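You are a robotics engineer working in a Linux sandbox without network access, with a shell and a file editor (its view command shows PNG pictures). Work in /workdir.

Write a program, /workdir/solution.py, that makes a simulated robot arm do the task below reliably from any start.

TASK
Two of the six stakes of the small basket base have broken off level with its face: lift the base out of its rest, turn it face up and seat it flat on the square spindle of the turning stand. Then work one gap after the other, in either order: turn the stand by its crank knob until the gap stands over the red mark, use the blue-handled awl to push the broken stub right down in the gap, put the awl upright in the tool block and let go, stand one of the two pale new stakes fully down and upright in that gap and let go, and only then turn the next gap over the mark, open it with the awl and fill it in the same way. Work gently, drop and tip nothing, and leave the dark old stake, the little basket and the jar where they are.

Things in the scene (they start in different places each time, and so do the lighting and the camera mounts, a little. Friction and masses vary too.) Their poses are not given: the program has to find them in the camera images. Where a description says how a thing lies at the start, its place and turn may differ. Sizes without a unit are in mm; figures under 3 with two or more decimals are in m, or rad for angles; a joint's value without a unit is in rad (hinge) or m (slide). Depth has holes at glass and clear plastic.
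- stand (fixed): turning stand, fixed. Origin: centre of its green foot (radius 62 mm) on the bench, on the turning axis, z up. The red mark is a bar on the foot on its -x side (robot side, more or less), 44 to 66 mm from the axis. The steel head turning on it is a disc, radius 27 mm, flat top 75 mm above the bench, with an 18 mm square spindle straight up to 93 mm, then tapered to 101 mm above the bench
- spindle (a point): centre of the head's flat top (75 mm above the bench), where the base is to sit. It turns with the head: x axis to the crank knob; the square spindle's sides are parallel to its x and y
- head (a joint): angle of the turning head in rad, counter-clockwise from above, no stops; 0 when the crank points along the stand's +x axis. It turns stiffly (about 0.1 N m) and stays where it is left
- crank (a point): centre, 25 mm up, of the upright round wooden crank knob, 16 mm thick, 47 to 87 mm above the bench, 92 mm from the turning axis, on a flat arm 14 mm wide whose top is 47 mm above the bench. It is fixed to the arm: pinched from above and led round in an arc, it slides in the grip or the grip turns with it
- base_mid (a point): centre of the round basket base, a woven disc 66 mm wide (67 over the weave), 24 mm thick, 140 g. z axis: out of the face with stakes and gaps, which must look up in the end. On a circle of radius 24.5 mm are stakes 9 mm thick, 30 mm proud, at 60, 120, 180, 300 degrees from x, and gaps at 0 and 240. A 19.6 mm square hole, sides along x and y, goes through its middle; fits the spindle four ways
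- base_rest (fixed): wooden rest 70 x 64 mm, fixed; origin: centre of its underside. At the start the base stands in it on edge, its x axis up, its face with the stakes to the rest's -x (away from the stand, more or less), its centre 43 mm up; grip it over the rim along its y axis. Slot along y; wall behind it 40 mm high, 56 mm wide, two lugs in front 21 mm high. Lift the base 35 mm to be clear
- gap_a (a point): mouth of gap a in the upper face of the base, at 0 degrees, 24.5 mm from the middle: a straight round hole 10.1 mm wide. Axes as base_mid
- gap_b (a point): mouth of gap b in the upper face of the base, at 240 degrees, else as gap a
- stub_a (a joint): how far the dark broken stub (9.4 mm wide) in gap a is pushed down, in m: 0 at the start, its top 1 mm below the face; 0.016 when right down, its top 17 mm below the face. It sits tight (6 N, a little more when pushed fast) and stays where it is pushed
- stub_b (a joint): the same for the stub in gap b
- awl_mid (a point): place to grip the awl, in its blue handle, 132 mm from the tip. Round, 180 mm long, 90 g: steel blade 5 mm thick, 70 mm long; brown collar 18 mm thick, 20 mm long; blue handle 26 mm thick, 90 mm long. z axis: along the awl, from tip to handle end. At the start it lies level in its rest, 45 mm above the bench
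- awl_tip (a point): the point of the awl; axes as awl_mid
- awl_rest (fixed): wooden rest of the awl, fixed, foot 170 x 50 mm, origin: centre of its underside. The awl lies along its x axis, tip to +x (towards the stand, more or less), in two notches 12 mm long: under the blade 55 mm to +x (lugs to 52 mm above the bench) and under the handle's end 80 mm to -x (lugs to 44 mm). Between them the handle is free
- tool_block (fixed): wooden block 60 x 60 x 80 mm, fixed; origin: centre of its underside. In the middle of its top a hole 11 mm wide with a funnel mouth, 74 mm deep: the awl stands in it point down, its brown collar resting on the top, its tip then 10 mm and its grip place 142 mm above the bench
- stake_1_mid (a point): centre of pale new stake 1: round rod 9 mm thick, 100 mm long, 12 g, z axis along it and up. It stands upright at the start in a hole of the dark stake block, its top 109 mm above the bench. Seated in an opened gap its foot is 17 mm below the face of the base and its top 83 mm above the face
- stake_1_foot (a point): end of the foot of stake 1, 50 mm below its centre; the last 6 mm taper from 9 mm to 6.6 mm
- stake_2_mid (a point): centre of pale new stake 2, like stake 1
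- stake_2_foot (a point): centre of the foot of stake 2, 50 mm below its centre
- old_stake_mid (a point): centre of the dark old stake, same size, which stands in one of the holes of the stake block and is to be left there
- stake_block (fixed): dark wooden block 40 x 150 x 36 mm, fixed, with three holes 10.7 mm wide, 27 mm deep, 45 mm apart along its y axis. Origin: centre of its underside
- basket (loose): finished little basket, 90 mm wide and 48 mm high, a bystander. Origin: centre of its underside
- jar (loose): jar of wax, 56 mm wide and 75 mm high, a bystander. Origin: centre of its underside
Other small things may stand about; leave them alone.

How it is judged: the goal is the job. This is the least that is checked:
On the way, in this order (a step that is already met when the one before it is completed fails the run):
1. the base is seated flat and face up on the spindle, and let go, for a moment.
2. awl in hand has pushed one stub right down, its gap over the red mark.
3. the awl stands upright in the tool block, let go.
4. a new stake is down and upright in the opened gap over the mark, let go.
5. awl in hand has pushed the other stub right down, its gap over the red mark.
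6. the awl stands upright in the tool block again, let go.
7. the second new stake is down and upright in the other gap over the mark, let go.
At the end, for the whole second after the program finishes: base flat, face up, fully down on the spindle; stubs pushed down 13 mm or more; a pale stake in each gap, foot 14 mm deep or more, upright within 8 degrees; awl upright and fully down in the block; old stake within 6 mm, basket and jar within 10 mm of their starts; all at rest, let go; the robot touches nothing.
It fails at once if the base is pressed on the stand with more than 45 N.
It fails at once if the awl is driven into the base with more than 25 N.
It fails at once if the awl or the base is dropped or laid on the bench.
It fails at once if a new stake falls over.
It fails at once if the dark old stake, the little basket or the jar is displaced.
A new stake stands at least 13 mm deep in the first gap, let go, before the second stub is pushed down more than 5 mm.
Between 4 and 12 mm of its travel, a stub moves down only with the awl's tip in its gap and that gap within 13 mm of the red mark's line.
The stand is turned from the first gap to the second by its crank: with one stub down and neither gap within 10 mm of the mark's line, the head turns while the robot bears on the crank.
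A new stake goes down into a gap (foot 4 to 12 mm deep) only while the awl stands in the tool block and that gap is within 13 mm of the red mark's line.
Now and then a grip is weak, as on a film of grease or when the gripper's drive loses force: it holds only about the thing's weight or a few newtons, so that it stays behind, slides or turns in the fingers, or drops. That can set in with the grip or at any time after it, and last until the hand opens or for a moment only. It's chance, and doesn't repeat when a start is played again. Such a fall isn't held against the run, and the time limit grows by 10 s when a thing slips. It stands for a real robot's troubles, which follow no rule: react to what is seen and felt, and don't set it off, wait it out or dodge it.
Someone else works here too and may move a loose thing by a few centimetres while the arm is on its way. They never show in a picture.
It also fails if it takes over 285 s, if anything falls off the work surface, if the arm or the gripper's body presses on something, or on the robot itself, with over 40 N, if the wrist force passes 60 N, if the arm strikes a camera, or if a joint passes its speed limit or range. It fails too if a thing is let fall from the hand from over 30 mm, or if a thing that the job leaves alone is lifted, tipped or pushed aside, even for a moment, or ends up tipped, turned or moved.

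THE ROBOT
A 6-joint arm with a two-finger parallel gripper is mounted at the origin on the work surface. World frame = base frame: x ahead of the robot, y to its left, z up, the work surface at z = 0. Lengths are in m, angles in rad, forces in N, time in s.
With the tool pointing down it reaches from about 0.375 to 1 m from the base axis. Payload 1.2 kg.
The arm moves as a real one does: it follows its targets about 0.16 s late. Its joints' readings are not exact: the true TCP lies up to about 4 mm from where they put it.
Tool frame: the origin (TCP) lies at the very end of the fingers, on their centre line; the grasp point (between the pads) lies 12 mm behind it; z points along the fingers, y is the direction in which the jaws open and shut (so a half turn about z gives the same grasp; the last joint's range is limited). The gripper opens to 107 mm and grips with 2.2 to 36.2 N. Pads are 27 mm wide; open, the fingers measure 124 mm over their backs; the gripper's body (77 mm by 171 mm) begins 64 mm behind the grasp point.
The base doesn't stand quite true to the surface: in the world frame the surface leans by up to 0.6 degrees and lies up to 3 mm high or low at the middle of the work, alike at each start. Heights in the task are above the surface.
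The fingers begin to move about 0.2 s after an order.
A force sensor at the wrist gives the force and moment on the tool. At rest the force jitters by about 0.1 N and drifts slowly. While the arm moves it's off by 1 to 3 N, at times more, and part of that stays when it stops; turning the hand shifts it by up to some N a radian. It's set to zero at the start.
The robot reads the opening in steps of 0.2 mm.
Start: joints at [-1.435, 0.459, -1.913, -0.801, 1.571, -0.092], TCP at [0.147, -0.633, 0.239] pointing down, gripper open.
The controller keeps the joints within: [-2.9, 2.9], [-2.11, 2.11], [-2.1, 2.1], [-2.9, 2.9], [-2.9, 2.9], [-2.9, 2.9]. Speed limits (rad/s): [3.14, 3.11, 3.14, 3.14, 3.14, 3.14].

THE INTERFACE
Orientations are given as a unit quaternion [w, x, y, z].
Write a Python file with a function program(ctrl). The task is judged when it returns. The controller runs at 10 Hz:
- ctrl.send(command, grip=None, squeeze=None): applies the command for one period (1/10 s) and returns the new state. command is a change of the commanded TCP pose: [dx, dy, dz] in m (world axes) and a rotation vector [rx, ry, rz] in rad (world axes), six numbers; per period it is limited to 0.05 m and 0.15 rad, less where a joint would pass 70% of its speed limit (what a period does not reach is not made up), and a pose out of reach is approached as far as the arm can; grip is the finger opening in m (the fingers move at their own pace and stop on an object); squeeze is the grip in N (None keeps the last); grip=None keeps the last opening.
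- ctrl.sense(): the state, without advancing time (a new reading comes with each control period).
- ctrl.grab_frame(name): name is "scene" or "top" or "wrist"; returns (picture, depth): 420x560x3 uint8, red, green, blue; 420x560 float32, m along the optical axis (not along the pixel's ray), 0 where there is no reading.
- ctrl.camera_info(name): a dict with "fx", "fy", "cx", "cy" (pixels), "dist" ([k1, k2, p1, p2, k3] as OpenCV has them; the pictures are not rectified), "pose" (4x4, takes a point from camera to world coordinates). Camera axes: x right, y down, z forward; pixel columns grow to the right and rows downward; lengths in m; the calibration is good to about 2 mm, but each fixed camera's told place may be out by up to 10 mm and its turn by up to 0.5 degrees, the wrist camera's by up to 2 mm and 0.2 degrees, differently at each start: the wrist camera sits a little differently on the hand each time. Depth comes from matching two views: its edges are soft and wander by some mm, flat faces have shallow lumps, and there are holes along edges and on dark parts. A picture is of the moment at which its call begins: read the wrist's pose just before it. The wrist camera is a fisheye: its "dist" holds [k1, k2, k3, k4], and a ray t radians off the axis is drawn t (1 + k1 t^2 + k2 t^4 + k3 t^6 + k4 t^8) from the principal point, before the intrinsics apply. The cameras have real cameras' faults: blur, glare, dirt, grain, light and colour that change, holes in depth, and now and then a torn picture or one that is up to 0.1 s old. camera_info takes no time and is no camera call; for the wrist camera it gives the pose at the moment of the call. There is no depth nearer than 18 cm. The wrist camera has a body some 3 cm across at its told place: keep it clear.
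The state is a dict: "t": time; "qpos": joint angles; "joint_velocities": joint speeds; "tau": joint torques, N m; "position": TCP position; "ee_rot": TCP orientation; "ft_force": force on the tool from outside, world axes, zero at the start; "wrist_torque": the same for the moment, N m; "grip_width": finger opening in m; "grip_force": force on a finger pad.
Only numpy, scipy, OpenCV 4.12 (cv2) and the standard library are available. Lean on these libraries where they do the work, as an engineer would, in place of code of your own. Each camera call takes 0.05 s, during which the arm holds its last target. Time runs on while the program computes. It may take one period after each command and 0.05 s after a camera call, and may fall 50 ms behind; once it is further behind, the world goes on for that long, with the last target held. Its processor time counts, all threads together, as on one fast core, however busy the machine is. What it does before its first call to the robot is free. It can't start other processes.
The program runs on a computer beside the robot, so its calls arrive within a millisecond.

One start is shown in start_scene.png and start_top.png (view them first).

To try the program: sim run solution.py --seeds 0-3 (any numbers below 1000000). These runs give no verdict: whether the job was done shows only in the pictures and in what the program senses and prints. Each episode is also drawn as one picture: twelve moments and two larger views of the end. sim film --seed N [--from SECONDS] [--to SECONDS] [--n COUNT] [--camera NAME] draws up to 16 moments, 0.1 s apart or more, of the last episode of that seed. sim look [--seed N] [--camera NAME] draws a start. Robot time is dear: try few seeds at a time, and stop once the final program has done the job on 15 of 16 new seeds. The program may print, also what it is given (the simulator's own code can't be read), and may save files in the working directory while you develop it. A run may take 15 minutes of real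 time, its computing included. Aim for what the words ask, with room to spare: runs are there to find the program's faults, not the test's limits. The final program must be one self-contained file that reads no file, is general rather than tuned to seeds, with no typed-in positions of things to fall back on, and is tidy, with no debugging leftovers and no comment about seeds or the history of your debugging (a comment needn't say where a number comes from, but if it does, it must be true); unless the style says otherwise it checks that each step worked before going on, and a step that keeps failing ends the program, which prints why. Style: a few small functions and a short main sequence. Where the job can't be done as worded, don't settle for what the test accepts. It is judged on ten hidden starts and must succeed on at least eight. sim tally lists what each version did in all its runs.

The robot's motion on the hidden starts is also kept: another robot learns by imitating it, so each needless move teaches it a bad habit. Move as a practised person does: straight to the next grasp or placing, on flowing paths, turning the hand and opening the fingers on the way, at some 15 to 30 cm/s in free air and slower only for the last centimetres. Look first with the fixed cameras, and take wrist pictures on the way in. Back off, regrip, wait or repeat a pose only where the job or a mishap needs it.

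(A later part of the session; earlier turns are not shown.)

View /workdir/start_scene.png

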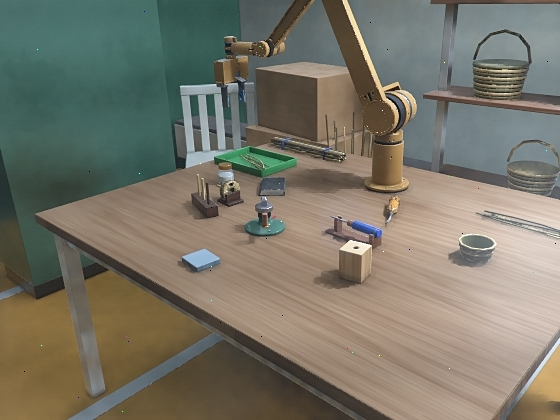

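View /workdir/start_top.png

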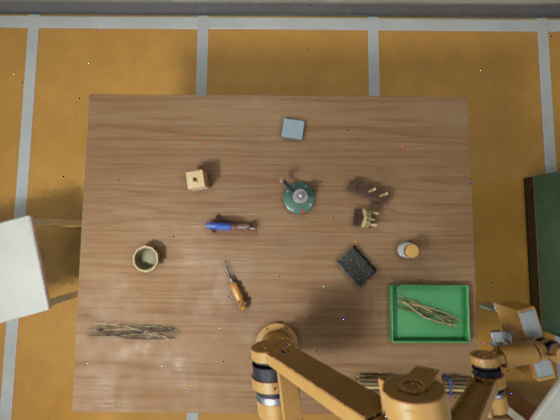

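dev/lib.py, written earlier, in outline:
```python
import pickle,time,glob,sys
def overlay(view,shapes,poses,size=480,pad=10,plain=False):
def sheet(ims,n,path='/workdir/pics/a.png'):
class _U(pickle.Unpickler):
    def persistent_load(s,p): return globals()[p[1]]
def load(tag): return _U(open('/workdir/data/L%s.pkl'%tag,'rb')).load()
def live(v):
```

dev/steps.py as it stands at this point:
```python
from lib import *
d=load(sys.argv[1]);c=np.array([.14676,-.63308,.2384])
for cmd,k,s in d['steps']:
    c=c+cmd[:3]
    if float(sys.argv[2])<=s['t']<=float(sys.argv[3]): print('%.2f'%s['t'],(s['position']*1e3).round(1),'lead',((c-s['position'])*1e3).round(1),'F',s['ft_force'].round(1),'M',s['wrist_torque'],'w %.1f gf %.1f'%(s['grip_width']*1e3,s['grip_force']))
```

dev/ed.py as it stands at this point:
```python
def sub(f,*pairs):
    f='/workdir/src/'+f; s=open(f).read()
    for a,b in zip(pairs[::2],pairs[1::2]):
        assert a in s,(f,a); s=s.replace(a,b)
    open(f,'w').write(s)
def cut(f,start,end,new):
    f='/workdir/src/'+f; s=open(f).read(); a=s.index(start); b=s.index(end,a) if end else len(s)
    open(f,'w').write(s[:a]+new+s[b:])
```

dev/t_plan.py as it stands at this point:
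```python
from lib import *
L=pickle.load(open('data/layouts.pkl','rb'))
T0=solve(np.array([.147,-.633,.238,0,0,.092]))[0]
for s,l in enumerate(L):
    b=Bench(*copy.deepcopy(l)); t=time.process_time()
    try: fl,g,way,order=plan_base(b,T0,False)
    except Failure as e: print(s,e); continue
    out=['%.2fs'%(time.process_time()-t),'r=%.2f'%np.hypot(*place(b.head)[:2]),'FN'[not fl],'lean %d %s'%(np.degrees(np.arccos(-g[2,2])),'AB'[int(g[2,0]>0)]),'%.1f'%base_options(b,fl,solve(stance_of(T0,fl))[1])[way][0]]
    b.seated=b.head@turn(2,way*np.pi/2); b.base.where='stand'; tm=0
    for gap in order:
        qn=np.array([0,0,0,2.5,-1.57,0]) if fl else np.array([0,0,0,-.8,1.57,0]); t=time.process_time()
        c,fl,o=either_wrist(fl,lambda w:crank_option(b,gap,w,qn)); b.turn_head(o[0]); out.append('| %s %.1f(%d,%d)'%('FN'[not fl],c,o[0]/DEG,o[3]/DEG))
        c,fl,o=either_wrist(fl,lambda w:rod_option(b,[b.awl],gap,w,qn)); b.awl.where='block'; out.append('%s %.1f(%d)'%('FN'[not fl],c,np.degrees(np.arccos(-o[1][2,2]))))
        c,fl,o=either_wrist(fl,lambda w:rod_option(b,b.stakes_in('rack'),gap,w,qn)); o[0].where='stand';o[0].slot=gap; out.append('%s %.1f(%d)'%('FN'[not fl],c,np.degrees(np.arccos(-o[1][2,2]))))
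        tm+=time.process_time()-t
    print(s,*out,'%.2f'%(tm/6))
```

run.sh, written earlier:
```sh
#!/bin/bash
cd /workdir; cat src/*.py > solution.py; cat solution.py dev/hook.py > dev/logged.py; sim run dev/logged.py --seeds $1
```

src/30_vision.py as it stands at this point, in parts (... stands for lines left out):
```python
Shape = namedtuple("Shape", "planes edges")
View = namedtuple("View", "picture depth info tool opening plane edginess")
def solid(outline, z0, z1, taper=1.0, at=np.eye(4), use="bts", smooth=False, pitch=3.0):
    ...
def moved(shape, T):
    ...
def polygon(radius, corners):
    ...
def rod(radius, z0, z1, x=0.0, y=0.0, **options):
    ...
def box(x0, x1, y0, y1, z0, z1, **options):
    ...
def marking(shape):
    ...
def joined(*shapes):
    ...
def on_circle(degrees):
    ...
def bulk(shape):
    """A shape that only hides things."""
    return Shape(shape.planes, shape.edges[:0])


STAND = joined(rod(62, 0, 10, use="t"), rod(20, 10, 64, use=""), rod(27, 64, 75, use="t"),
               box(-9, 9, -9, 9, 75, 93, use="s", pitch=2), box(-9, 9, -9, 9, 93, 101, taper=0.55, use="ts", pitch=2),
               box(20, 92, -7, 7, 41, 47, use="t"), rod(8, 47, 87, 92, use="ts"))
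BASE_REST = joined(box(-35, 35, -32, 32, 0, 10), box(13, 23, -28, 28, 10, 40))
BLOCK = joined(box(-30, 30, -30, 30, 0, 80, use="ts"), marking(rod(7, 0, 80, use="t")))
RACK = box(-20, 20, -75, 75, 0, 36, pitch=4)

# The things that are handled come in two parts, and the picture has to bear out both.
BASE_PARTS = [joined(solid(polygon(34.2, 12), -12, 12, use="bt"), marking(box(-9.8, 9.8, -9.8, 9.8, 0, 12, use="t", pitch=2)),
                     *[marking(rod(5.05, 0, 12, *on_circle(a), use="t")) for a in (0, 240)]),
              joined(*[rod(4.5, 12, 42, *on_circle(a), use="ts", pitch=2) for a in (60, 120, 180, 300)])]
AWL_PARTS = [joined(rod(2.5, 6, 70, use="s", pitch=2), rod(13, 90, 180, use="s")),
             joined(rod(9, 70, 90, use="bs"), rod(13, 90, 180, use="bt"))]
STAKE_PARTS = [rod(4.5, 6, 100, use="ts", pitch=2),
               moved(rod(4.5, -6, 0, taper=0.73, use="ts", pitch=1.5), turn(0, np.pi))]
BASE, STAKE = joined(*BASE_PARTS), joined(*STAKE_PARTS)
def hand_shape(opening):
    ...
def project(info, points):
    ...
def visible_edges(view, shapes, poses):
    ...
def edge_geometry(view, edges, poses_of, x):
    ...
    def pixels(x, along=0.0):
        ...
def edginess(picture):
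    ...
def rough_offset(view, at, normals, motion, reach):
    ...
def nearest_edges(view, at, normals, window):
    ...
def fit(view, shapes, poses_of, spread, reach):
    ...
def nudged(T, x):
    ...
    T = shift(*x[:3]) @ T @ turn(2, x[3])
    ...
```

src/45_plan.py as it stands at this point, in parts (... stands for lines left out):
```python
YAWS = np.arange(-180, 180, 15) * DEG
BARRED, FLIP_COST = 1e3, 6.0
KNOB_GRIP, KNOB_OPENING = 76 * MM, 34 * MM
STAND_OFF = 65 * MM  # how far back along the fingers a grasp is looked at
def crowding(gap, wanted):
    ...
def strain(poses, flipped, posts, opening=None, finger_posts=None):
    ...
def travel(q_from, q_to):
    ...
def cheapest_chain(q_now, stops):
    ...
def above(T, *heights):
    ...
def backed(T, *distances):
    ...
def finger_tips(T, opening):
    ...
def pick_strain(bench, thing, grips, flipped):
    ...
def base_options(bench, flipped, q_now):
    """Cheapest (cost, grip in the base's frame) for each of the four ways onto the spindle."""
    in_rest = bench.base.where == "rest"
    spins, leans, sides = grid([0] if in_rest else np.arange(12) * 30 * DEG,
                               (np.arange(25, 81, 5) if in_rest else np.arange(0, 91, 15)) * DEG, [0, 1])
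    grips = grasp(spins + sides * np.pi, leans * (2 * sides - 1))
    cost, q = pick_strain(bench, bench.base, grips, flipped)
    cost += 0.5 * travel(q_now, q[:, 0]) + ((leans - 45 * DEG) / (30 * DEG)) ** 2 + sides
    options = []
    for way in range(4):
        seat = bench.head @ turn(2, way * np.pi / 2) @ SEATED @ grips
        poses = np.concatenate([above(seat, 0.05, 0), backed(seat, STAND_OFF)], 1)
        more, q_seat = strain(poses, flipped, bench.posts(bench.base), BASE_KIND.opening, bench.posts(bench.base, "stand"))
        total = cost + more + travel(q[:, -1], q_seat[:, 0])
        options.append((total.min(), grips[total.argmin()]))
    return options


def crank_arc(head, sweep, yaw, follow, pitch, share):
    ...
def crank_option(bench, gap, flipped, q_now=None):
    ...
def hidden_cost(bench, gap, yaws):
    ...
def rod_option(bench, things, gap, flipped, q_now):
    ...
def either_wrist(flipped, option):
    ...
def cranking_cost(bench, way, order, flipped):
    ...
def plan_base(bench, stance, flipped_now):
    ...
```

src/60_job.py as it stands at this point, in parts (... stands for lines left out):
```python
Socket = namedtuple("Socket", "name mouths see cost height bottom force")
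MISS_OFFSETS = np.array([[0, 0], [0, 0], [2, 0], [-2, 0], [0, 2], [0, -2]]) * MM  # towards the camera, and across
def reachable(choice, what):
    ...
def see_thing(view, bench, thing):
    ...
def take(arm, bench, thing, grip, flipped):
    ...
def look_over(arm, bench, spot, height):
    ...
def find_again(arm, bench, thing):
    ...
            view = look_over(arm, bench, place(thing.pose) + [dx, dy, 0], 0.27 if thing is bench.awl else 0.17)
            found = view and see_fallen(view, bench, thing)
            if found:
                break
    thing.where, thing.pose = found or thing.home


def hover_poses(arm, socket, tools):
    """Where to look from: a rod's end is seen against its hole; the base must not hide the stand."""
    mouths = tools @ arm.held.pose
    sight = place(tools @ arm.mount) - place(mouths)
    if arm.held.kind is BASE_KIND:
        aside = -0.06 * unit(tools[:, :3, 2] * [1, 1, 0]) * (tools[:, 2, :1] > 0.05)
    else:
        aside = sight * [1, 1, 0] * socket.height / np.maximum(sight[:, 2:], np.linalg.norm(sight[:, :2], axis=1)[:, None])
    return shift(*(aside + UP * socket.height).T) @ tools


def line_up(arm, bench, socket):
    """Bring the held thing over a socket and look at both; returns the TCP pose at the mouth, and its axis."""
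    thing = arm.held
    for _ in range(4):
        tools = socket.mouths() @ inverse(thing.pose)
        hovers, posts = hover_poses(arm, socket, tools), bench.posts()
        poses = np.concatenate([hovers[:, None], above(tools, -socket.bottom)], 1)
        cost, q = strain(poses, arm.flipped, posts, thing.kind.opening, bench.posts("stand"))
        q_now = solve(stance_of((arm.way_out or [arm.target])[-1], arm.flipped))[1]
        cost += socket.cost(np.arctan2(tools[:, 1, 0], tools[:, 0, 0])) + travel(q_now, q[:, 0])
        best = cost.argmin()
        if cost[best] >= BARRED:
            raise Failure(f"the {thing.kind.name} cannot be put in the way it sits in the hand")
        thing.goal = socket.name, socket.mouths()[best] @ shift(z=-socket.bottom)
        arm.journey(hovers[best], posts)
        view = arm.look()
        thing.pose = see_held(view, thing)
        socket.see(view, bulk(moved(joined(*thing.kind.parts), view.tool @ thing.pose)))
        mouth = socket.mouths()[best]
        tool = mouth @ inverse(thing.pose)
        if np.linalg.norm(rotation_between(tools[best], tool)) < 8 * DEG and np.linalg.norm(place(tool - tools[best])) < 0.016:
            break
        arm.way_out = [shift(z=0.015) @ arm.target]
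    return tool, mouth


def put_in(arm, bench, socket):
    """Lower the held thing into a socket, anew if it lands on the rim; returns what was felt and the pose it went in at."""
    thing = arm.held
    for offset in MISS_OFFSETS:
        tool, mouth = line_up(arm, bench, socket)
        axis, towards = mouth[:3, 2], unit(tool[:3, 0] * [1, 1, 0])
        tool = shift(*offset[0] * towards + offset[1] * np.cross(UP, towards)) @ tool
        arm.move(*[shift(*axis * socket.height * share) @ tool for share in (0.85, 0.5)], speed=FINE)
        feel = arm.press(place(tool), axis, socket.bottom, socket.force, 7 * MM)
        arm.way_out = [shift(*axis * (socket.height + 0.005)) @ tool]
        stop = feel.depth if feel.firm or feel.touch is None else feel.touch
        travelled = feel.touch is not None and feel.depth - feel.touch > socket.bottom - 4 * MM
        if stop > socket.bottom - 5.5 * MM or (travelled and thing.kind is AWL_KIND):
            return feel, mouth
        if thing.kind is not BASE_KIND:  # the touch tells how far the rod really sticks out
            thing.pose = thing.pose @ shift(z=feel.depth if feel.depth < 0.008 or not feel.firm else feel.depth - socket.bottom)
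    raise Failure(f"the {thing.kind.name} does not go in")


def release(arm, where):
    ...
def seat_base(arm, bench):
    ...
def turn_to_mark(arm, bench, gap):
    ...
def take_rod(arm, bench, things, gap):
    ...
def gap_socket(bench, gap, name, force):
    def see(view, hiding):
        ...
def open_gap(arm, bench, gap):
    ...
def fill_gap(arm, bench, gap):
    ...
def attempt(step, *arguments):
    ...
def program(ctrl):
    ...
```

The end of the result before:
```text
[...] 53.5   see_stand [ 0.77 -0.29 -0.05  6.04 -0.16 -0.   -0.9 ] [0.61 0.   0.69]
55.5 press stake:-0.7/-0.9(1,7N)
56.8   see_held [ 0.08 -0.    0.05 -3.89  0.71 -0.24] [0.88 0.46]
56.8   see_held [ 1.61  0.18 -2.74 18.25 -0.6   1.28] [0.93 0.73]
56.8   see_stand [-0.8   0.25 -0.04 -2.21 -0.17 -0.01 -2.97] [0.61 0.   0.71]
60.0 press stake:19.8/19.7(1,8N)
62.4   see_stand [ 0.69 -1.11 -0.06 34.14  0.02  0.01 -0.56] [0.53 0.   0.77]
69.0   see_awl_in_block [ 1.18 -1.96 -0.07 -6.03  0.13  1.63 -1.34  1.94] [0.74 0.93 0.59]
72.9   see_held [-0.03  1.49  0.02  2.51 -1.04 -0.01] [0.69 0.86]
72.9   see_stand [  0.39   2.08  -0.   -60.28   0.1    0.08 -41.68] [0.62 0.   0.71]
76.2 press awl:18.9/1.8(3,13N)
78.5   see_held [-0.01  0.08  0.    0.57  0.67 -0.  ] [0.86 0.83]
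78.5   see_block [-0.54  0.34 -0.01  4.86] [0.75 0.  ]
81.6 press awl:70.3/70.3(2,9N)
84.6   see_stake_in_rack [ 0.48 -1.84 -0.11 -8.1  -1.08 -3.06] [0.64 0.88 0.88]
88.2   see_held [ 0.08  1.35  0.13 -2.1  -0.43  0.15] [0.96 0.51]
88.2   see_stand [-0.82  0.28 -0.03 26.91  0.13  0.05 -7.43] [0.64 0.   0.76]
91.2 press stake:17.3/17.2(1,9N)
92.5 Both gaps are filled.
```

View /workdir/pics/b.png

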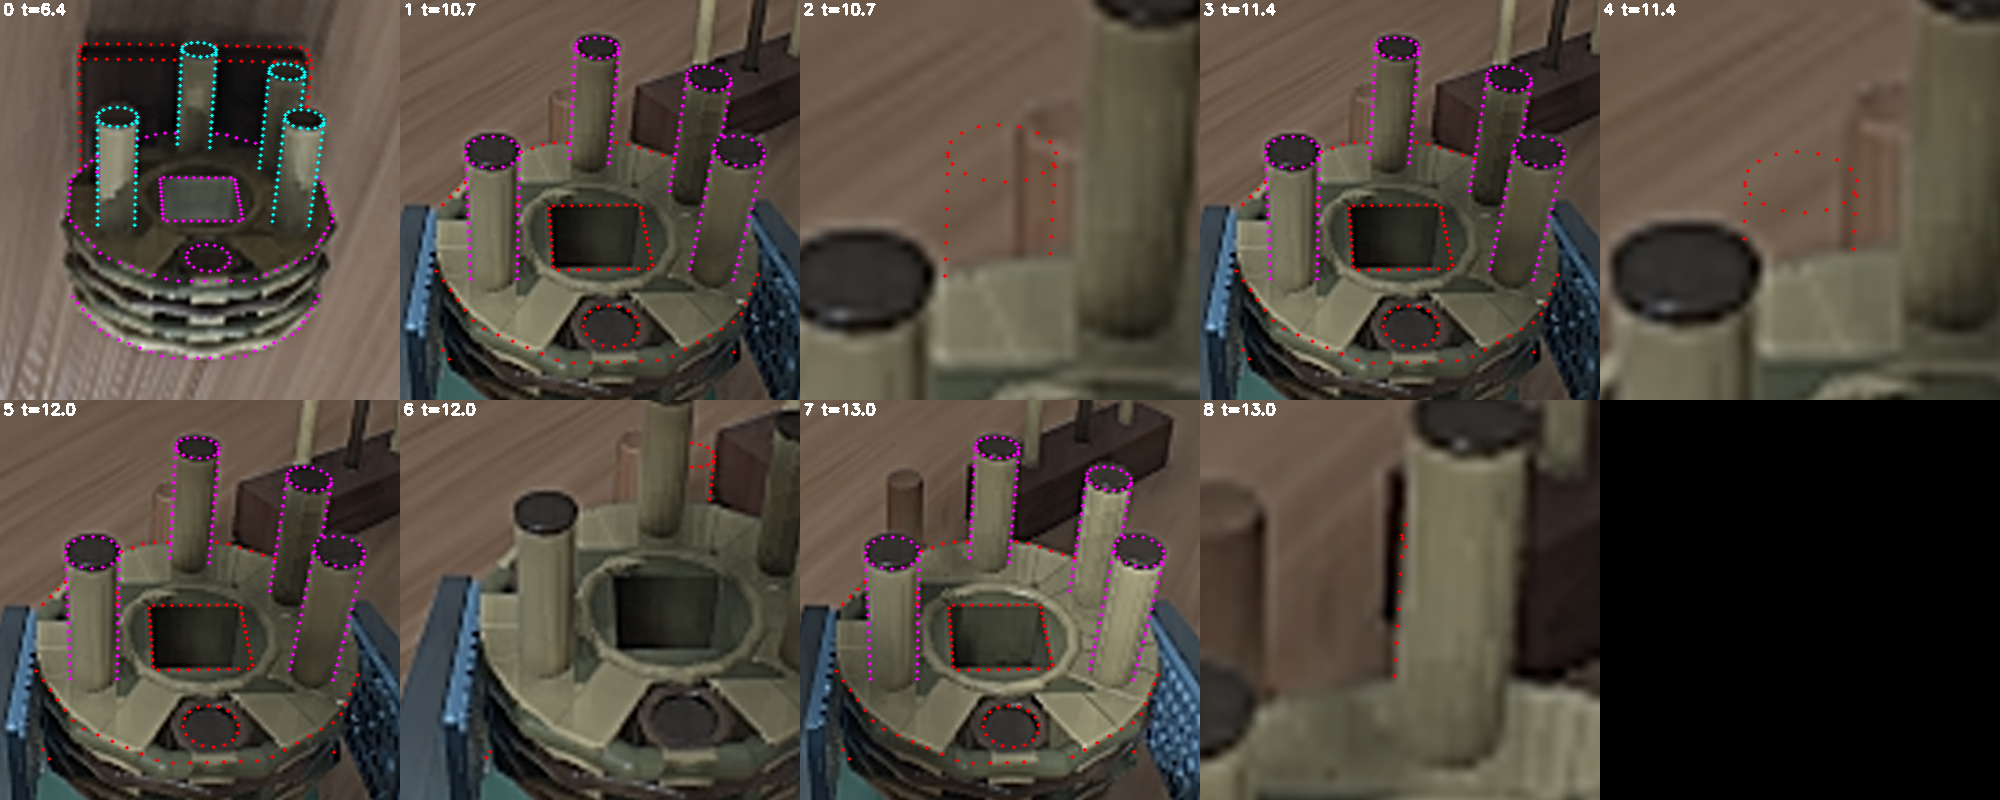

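```bash
cd /workdir; export OMP_NUM_THREADS=1; python3 - <<'E'
import sys;sys.path.insert(0,'dev')
from lib import *
ims=[]
for tag,ts in (('682869',(41.8,44.9,74.9)),('224507',(40.1,46.9,56.8))):
    d=load(tag)
    for t in ts:
        F=[f for f in d['fits'] if abs(f[5]-t)<.1]; h,s=F[0],F[-1]
        sh=[s[1][2],STAKE]; p=[s[2][2],h[2][0]]
        e=unit(place(h[0].info['pose'])-place(p[1])); print(tag,t,np.degrees(np.arccos(e[2])),(place(inverse(h[0].tool)@p[1]))*1e3)
        for pl in (0,1): ims.append(overlay(h[0],sh,p,480,pad=0,plain=pl))
sheet(ims,4)
E
python3 dev/steps.py 224507 37 38.2 | cut -c1-120; python3 dev/steps.py 224507 10.2 11.8 | cut -c1-120
```

View /workdir/pics/a.png

```text
682869 41.8 26.183594061699427 [10.87  1.27 71.89]
682869 44.9 26.210206450518257 [10.67  1.25 71.53]
682869 74.9 19.8258328016576 [ 0.52  1.39 72.66]
224507 40.1 36.7948462376127 [31.97  1.46 66.3 ]
224507 46.9 37.712229975291145 [31.42  1.7  65.57]
224507 56.8 37.68951457176529 [31.63  1.6  66.03]
37.02 [ 555.7 -260.6  129.4] lead [ -4.6   4.9 -14.5] F [ 0.2 -0.1  1.3] M [-0.21 -0.11  0.  ] w 26.1 gf 0.0
37.12 [ 552.6 -257.9  119.8] lead [ -4.3   6.  -15.7] F [-0.5 -1.2  1.1] M [-0.22 -0.1  -0.  ] w 26.1 gf 0.0
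37.22 [ 549.5 -254.3  108.9] lead [ -3.8   6.3 -15.8] F [0.1 0.1 0.5] M [-0.22 -0.11  0.  ] w 26.1 gf 0.0
37.32 [ 546.8 -250.4   98.2] lead [ -2.8   5.4 -13.2] F [-0.2 -0.4  0.4] M [-0.23 -0.11 -0.  ] w 26.1 gf 0.0
37.42 [ 544.7 -246.8   89. ] lead [-1.9  3.9 -9.5] F [-0.1 -0.2 -0.2] M [-0.21 -0.11 -0.  ] w 26.1 gf 0.0
37.52 [ 543.3 -244.2   82.4] lead [-1.1  2.3 -5.6] F [-0.5  0.4  0.1] M [-0.21 -0.11 -0.  ] w 26.1 gf 0.0
37.62 [ 542.5 -242.7   78.6] lead [-0.3  0.8 -1.8] F [-0.1  0.5  0.2] M [-0.22 -0.1  -0.  ] w 26.1 gf 0.0
37.72 [ 542.3 -242.2   77.3] lead [-0.1  0.3 -0.6] F [-0.3  0.1  0.1] M [-0.22 -0.12  0.  ] w 26.1 gf 0.0
37.82 [ 542.5 -242.2   77.3] lead [-0.2  0.3 -0.5] F [-0.2 -0.1  0.2] M [-0.22 -0.12  0.01] w 13.1 gf 0.0
37.92 [ 542.4 -242.2   77.3] lead [-0.2  0.3 -0.5] F [-0.3 -0.1  0.2] M [-0.21 -0.1  -0.01] w 7.8 gf 12.0
38.02 [ 542.4 -242.2   77.3] lead [-0.2  0.3 -0.5] F [-0.4  0.4  0.7] M [-0.2 -0.1 -0. ] w 7.8 gf 12.0
38.12 [ 542.4 -242.2   77.3] lead [-0.2  0.3  2.7] F [-0.5  0.2  0.7] M [-0.2  -0.1  -0.01] w 7.8 gf 12.0
10.25 [675.7 -96.5  77.4] lead [-0.1  0.2 -2.9] F [ 0. -0. -1.] M [ 0.15 -0.81 -0.03] w 65.7 gf 30.0
10.35 [675.7 -96.5  75.4] lead [-0.1  0.2 -2.2] F [-0.4  0.4 -1.4] M [ 0.16 -0.78 -0.05] w 65.7 gf 30.0
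10.45 [675.7 -96.5  74.1] lead [-0.1  0.2 -2. ] F [-0.2  0.4 -1. ] M [ 0.18 -0.75 -0.08] w 65.7 gf 30.0
10.55 [675.6 -96.5  73.2] lead [-0.1  0.2 -2.4] F [-1.1  0.9  6.5] M [ 0.04  0.31 -0.19] w 65.7 gf 30.0
10.65 [675.8 -96.5  72.9] lead [-0.2  0.2 -2.9] F [-2.2  1.3  5.8] M [ 0.17  0.37 -0.32] w 65.7 gf 30.0
10.75 [676.1 -96.4  72. ] lead [-0.6  0.1 -3.1] F [-1.4  1.6  5.7] M [ 0.23  0.24 -0.34] w 65.7 gf 30.0
10.85 [676.4 -96.4  71. ] lead [-0.9  0.1 -3.2] F [-0.5  2.   6.1] M [ 0.23  0.18 -0.34] w 65.7 gf 30.0
10.95 [676.5 -96.3  70. ] lead [-1.   0.2 -3.2] F [-0.6  1.9  5.9] M [ 0.24  0.12 -0.31] w 65.7 gf 30.0
11.05 [676.6 -96.3  68.9] lead [-1.1  0.2 -3.2] F [-0.4  1.9  6.1] M [ 0.23  0.1  -0.31] w 65.7 gf 30.0
11.15 [676.7 -96.3  67.9] lead [-1.2  0.2 -3.2] F [0.5 1.8 5.7] M [ 0.22  0.08 -0.27] w 65.7 gf 30.0
11.25 [676.8 -96.3  67. ] lead [-1.2  0.3 -3.3] F [0.2 1.6 5.8] M [ 0.2   0.08 -0.25] w 65.7 gf 30.0
11.35 [676.8 -96.3  65.9] lead [-1.2  0.3 -3.3] F [0.4 1.7 5.9] M [ 0.19  0.06 -0.25] w 65.7 gf 30.0
11.45 [676.8 -96.2  65.4] lead [-0.  -0.   0.5] F [-0.5  1.4 11.9] M [ 0.07  0.96 -0.29] w 65.7 gf 30.0
11.55 [676.8 -96.2  65.4] lead [-0.  -0.   0.5] F [-0.6  1.   4.7] M [ 0.16 -0.   -0.19] w 65.7 gf 30.0
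11.65 [676.6 -96.2  65.2] lead [ 0.3 -0.   0.7] F [-1.1 -0.5  0.5] M [ 0.06 -0.43 -0.02] w 78.8 gf 0.0
11.75 [676.6 -96.2  65.2] lead [ 0.3 -0.   0.7] F [-0.9 -0.3  0.9] M [ 0.07 -0.43 -0.03] w 88.6 gf 0.0
```

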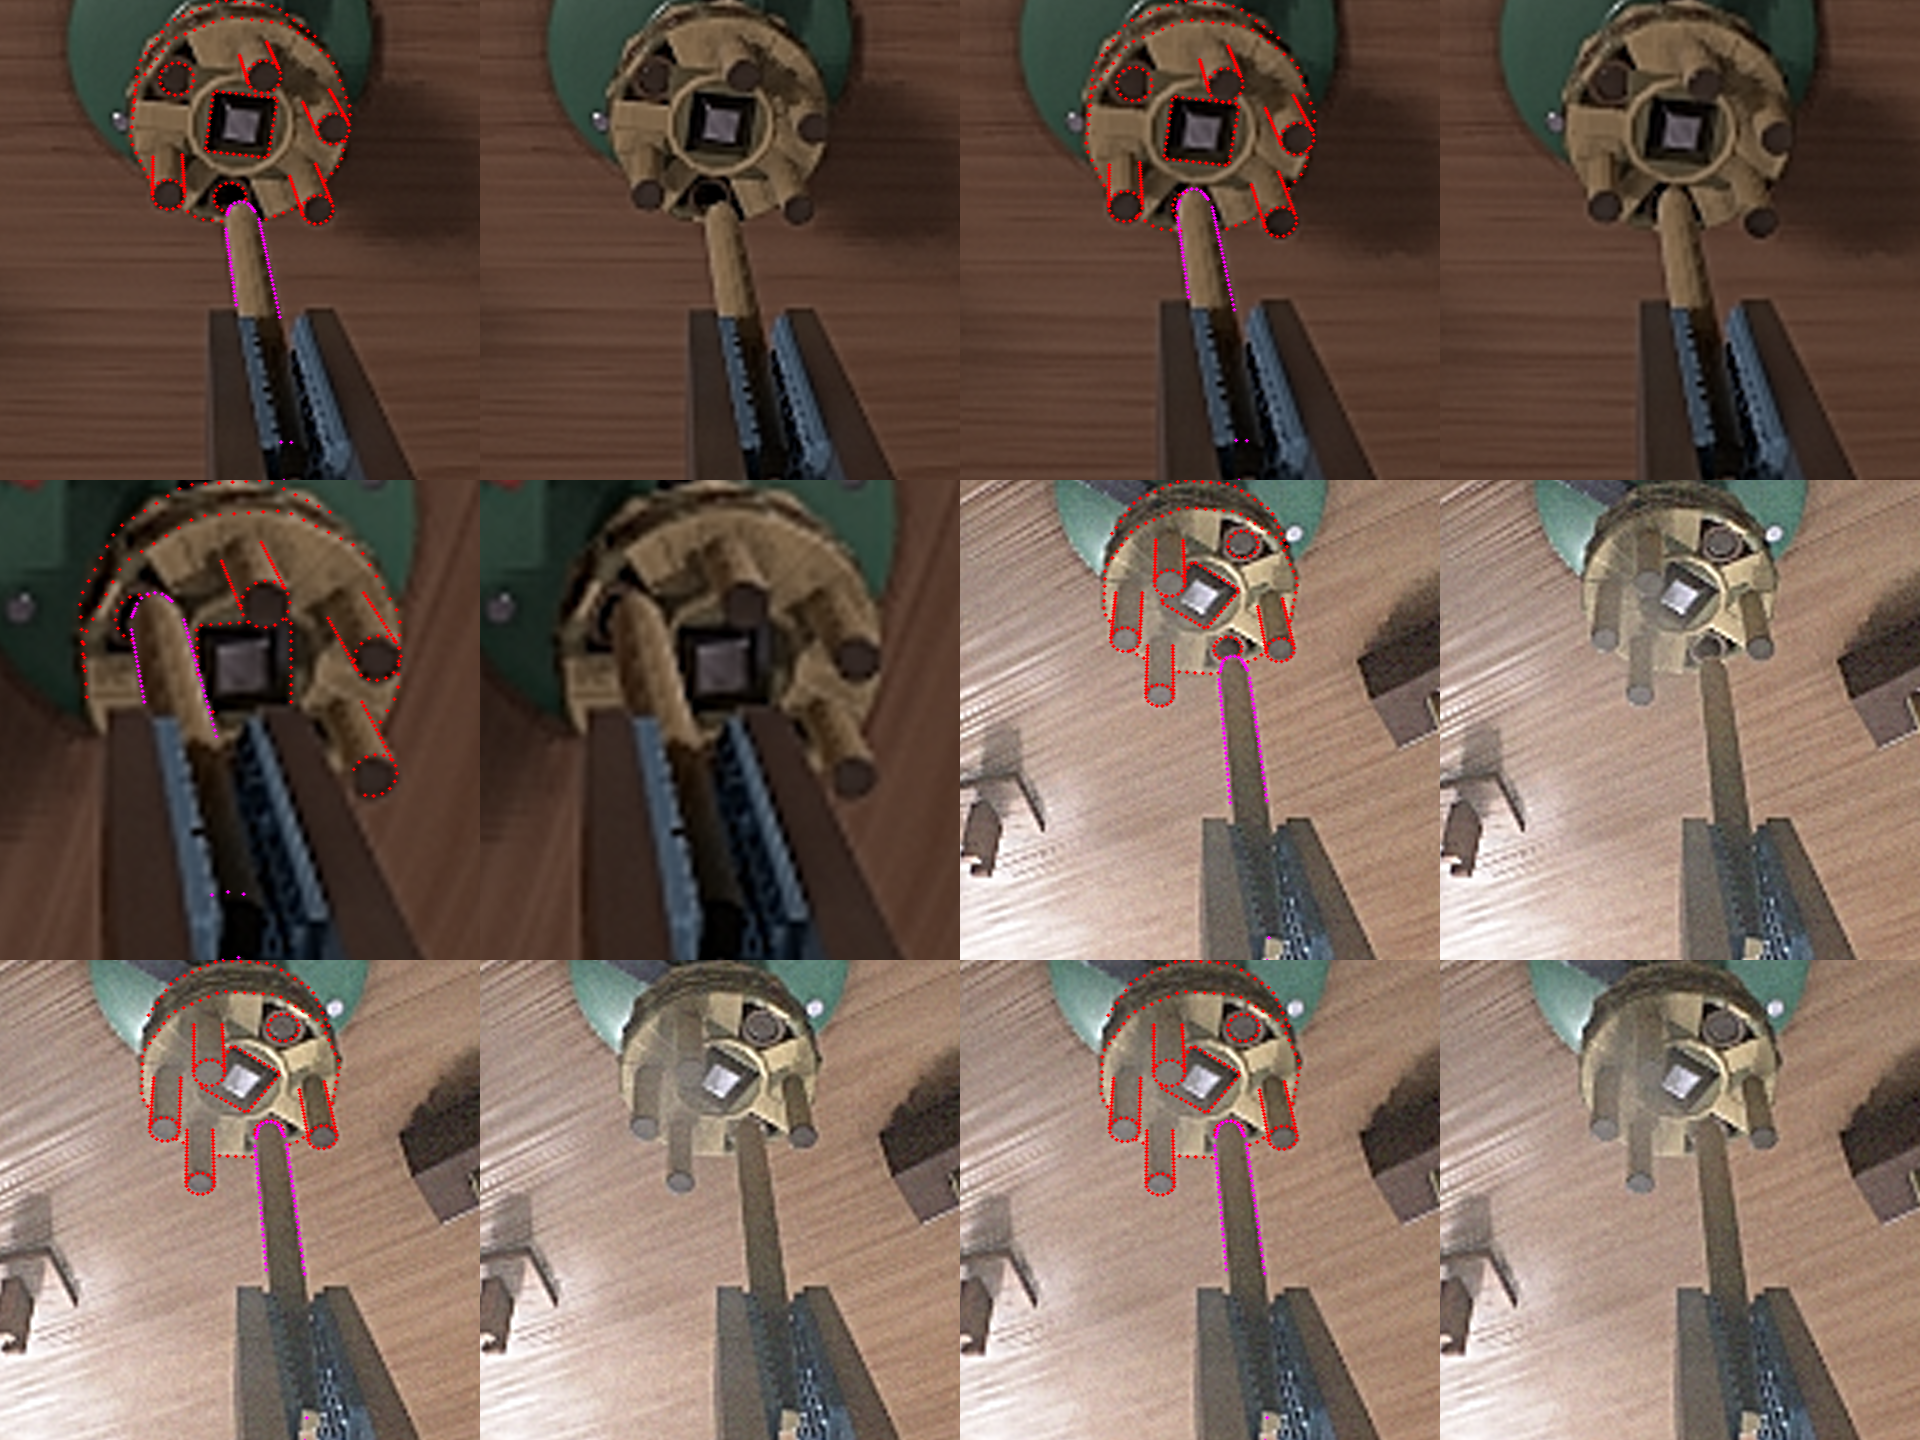

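```bash
cd /workdir; export OMP_NUM_THREADS=1; cat > dev/tex.py <<'E'
from lib import *
F=[]
for f in glob.glob('data/L*.pkl'):
    F+=[(x[0],x[1],x[2]) for x in load(f[6:12])['fits'] if len(x[1])==3 and len(x[3])==7 and x[4][2]>.5]
print(len(F))
g=np.linspace(-40,40,640)*MM; X,Y=np.meshgrid(g,-g); ims=[]
def occl(v,sh,ps,P):
    eye=place(v.info['pose']); seen=np.ones(len(P),bool); sight=unit(eye-P)
    for s,T in zip(list(sh)+[hand_shape(round(v.opening,3))],list(ps)+[v.tool]):
      for planes in s.planes:
        planes=planes@inverse(T); inside,slope=P@planes[:,:3].T+planes[:,3]+.3*MM,sight@planes[:,:3].T; cr=-inside/slope
        seen&=np.where(slope<0,cr,0).max(1).clip(0)>np.where(slope>=0,cr,1).min(1)
    return seen
for z in (.099,.129):
    acc=0;w=0
    for v,sh,ps in F:
        if unit(place(v.info['pose']-ps[2])-UP*.099)[2]<.75: continue
        P=apply(ps[2],np.stack([X,Y,X*0+z],-1)); uv=project(v.info,P).astype(np.float32)
        im=cv2.remap(v.picture.astype(np.float32),uv[...,0],uv[...,1],cv2.INTER_CUBIC); im/=im.mean()
        m=cv2.resize(occl(v,sh,ps,P[4::8,4::8].reshape(-1,3)).reshape(80,80).astype(np.float32),(640,640))[...,None]
        acc=acc+im*m;w=w+m
    im=(acc/(w+1e-3)*130).clip(0,255).astype(np.uint8)[...,::-1].copy(); im=cv2.resize(im,(960,960))
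    for k in range(-40,41,10): cv2.line(im,(480+k*12,0),(480+k*12,15),(0,0,255));cv2.line(im,(0,480+k*12),(15,480+k*12),(0,0,255))
    for p in BASE.edges[:,:3]:
        if abs(p[2]+.087-z)<1e-4: cv2.circle(im,(int(480+p[0]*12000),int(480-p[1]*12000)),2,(0,0,255),-1)
    ims.append(im)
sheet(ims,2)
E
python3 dev/tex.py
```

View /workdir/pics/a.png

```text
21
```

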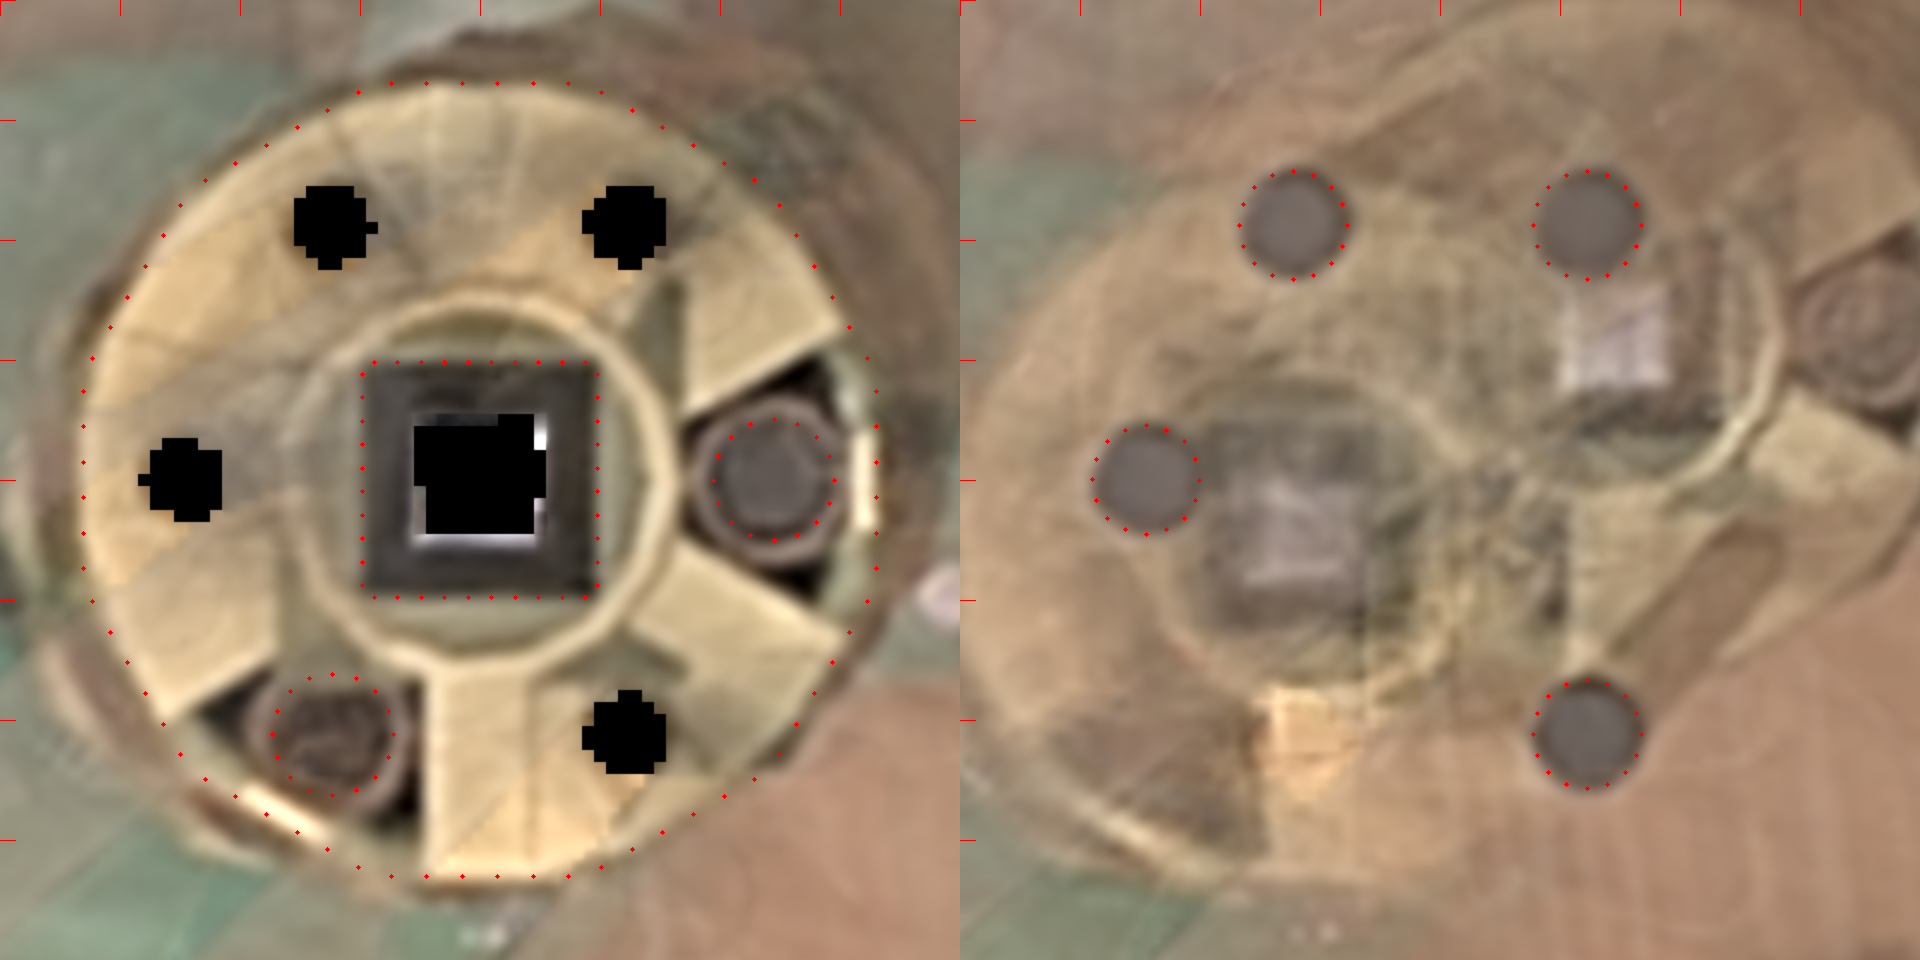

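```bash
cd /workdir/dev; export OMP_NUM_THREADS=1; python3 - <<'E'
from ed import *
cut('30_vision.py','BASE_PARTS =','              joined(*[rod(4.5','''DARK_PATCH = marking(solid(np.array([[17.5, -5.6], [26.5, -10.6], [26.5, 10.6], [17.5, 5.6]]), 0, 12, use="t", pitch=1.5))
DARK_PATCH = Shape([], DARK_PATCH.edges[abs(DARK_PATCH.edges[:, 3]) > 0.5])  # the slanting sides of the patch round a gap
BASE_PARTS = [joined(rod(33, -12, 12, use="bt"), marking(box(-9.8, 9.8, -9.8, 9.8, 0, 12, use="t", pitch=2)),
                     DARK_PATCH, moved(DARK_PATCH, turn(2, 240 * DEG))),
''')
cut('45_plan.py','    spins, leans, sides','    options = []','''    spins, leans = grid([0] if in_rest else np.arange(12) * 30 * DEG, np.arange(25, 81 if in_rest else 96, 5 if in_rest else 10) * DEG)
    grips = grasp(spins, -leans)  # the camera ends up low, where it sees the spindle under the base
    cost, q = pick_strain(bench, bench.base, grips, flipped)
    cost += 0.5 * travel(q_now, q[:, 0]) + ((leans - 45 * DEG) / (30 * DEG)) ** 2
''')
cut('60_job.py','def hover_poses','def line_up','''def hover_poses(arm, socket, tools):
    """Where to look from: the end of a rod is to be seen against its hole."""
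    sight = place(tools @ arm.mount) - place(tools @ arm.held.pose)
    aside = sight * [1, 1, 0] * socket.height / np.maximum(sight[:, 2:], np.linalg.norm(sight[:, :2], axis=1)[:, None])
    return shift(*(aside * (arm.held.kind is not BASE_KIND) + UP * socket.height).T) @ tools


''')
sub('60_job.py','''        feel = arm.press(place(tool)''','''        if thing.kind is STAKE_KIND:
            arm.move(shift(*axis * 0.005) @ tool, speed=FINE)
            view = arm.look()
            p0 = thing.pose
            thing.pose = see_held(view, thing)
            socket.see(view, bulk(moved(STAKE, view.tool @ thing.pose)))
            print("second look: gap moved", tool[:3, :3].T @ place(socket.mouths()[0] - mouth) / MM, "foot moved", place(thing.pose - p0) / MM, "tracking", tool[:3, :3].T @ (place(view.tool - arm.target)) / MM)
        feel = arm.press(place(tool)''')
E
cd ..; python3 dev/t_plan.py | awk '{ if ($7>7.5 || NF<12 || /[0-9][0-9]\.[0-9]\(/) print }'; dev/run.sh 5-7
```

```text
seed 5: ran (67.46 s, 1.11 s of it while the program computed)
  peaks (forces smoothed over 0.04 s; joint_speed as a share of its limit): {'wrist_N': 17.41, 'joint_speed': 0.52}
  printed:
    44.7 second look: gap moved [-2.49 -0.63  0.35] foot moved [-0.04  0.05 -0.1 ] tracking [-0.11  0.2  -0.3 ]
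    48.5 second look: gap moved [ 0.99  0.36 -0.64] foot moved [-2.35  0.47 -5.65] tracking [-0.12  0.23 -0.29]
    53.5 second look: gap moved [-1.89  0.74  0.35] foot moved [ 0.1  -0.7   0.07] tracking [ 2.14  0.47 -4.36]
    57.6 second look: gap moved [-1.39 -0.26 -0.05] foot moved [-0.66 -0.15 -0.01] tracking [ 1.01  0.24 -2.05]
    61.8 second look: gap moved [-0.03  0.11 -0.56] foot moved [-0.61 -0.18 -0.03] tracking [ 1.11  0.33 -2.06]
    65.3 second look: gap moved [-1.1   0.52  0.13] foot moved [-5.06  0.61 -3.4 ] tracking [-0.1   0.22 -0.29]
    66.2 Stopped: the new stake does not go in
    base:25.5/25.4(8,14N) awl:22.2/0.8(1,14N) [held x10] awl:68.2/68.1(4,10N) stake:0.4/0.2(1,6N) [held x10] stake:10.4/10.2(1,13N) [held x10] stake:-6.6/-8.1(1,6N) [held x10] stake:-5.1/-6.2(1,7N) [held x10] stake:-5.1/-6.3(1,6N) [held x10] stake:-0.2/-0.7(0,7N)
    LOG 682869 weak 45 23.3:15.1N/25.6 23.4:15.0N/25.6 23.5:15.0N/25.6 23.6:15.0N/25.6 23.7:15.0N/25.6 23.8:15.0N/25.6 23.9:15.0N/25.6 24.0:15.0N/25.6
seed 6: ran (89.24 s, 0.69 s of it while the program computed)
  peaks (forces smoothed over 0.04 s; joint_speed as a share of its limit): {'wrist_N': 14.07, 'joint_speed': 0.5}
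  printed:
    40.9 second look: gap moved [-2.37 -0.37  1.12] foot moved [-0.    0.04  0.08] tracking [-0.12  0.14 -0.33]
    44.8 second look: gap moved [-0.39  1.23  0.26] foot moved [ 0.36 -0.02  0.11] tracking [-0.12  0.14 -0.33]
    48.6 second look: gap moved [-0.34  0.99  0.34] foot moved [ 0.39 -0.04  0.02] tracking [-0.12  0.14 -0.34]
    52.5 second look: gap moved [-2.09  0.98  1.  ] foot moved [ 0.14 -0.05  0.18] tracking [-0.12  0.14 -0.33]
    84.5 second look: gap moved [-0.59 -0.05  0.79] foot moved [-0.2   0.35  0.04] tracking [-0.11  0.11 -0.35]
    87.9 Both gaps are filled.
    base:25.9/25.8(3,12N) [held x10] awl:18.3/1.2(3,15N) awl:68.9/68.9(1,9N) stake:0.6/0.4(1,7N) [held x10] stake:0.6/0.2(1,7N) stake:-0.0/-0.2(1,8N) stake:16.9/16.9(2,9N) awl:18.9/1.8(2,12N) awl:70.3/70.3(1,9N) stake:23.3/23.3(2,8N)
    LOG 224507 weak 34 83.0:2.7N/8.0 83.1:2.6N/8.0 83.2:2.6N/8.0 83.3:2.6N/8.0 83.4:2.6N/8.0 83.5:2.6N/8.0 83.6:2.6N/8.0 83.7:2.6N/8.0
seed 7: ran (88.77 s, 1.57 s of it while the program computed)
  peaks (forces smoothed over 0.04 s; joint_speed as a share of its limit): {'wrist_N': 18.76, 'joint_speed': 0.41}
  printed:
    46.0 second look: gap moved [-0.86  0.88  0.2 ] foot moved [-0.25  0.01  0.03] tracking [ 0.   -0.12 -0.47]
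    87.5 Stopped: the awl does not go in
    [held x10] base:7.8/4.0(8,13N) [held x10] base:25.6/25.5(8,21N) awl:17.8/0.5(2,16N) awl:68.7/68.7(3,13N) stake:17.6/17.5(1,8N) [held x10] awl:1.9/-2.9(1,14N) [held x10] awl:10.1/7.5(2,13N) [held x10] awl:13.7/12.4(1,15N) awl:-8.1/-10.5(1,14N) [held x10] awl:-6.1/-6.6(1,14N) [held x10] awl:-4.7/-6.2(1,15N) [held x10] awl:-5.0/-6.3(1,15N) [held x10] awl:-4.6/-6.2(1,15N) [held x10] awl:-4.1/-6.2(1,14N)
    LOG 056923 weak 0
seed 5 drawn, picture: /workdir/pics/film_54_5.png
seed 6 drawn, picture: /workdir/pics/film_54_6.png
seed 7 drawn, picture: /workdir/pics/film_54_7.png
3 run
AttributeError: 'NoneType' object has no attribute 'cos'

The above exception was the direct cause of the following exception:

Traceback (most recent call last):
  File "/workdir/dev/t_plan.py", line 12, in <module>
    c,fl,o=either_wrist(fl,lambda w:crank_option(b,gap,w,qn)); b.turn_head(o[0]); out.append('| %s %.1f(%d,%d)'%('FN'[not fl],c,o[0]/DEG,o[3]/DEG))
           ~~~~~~~~~~~~^^^^^^^^^^^^^^^^^^^^^^^^^^^^^^^^^^^^^^
  File "<string>", line 989, in either_wrist
  File "/workdir/dev/t_plan.py", line 12, in <lambda>
    c,fl,o=either_wrist(fl,lambda w:crank_option(b,gap,w,qn)); b.turn_head(o[0]); out.append('| %s %.1f(%d,%d)'%('FN'[not fl],c,o[0]/DEG,o[3]/DEG))
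                                    ~~~~~~~~~~~~^^^^^^^^^^^^
  File "<string>", line 948, in crank_option
  File "<string>", line 603, in mouth
  File "<string>", line 47, in turn
TypeError: loop of ufunc does not support argument 0 of type NoneType which has no callable cos method
```

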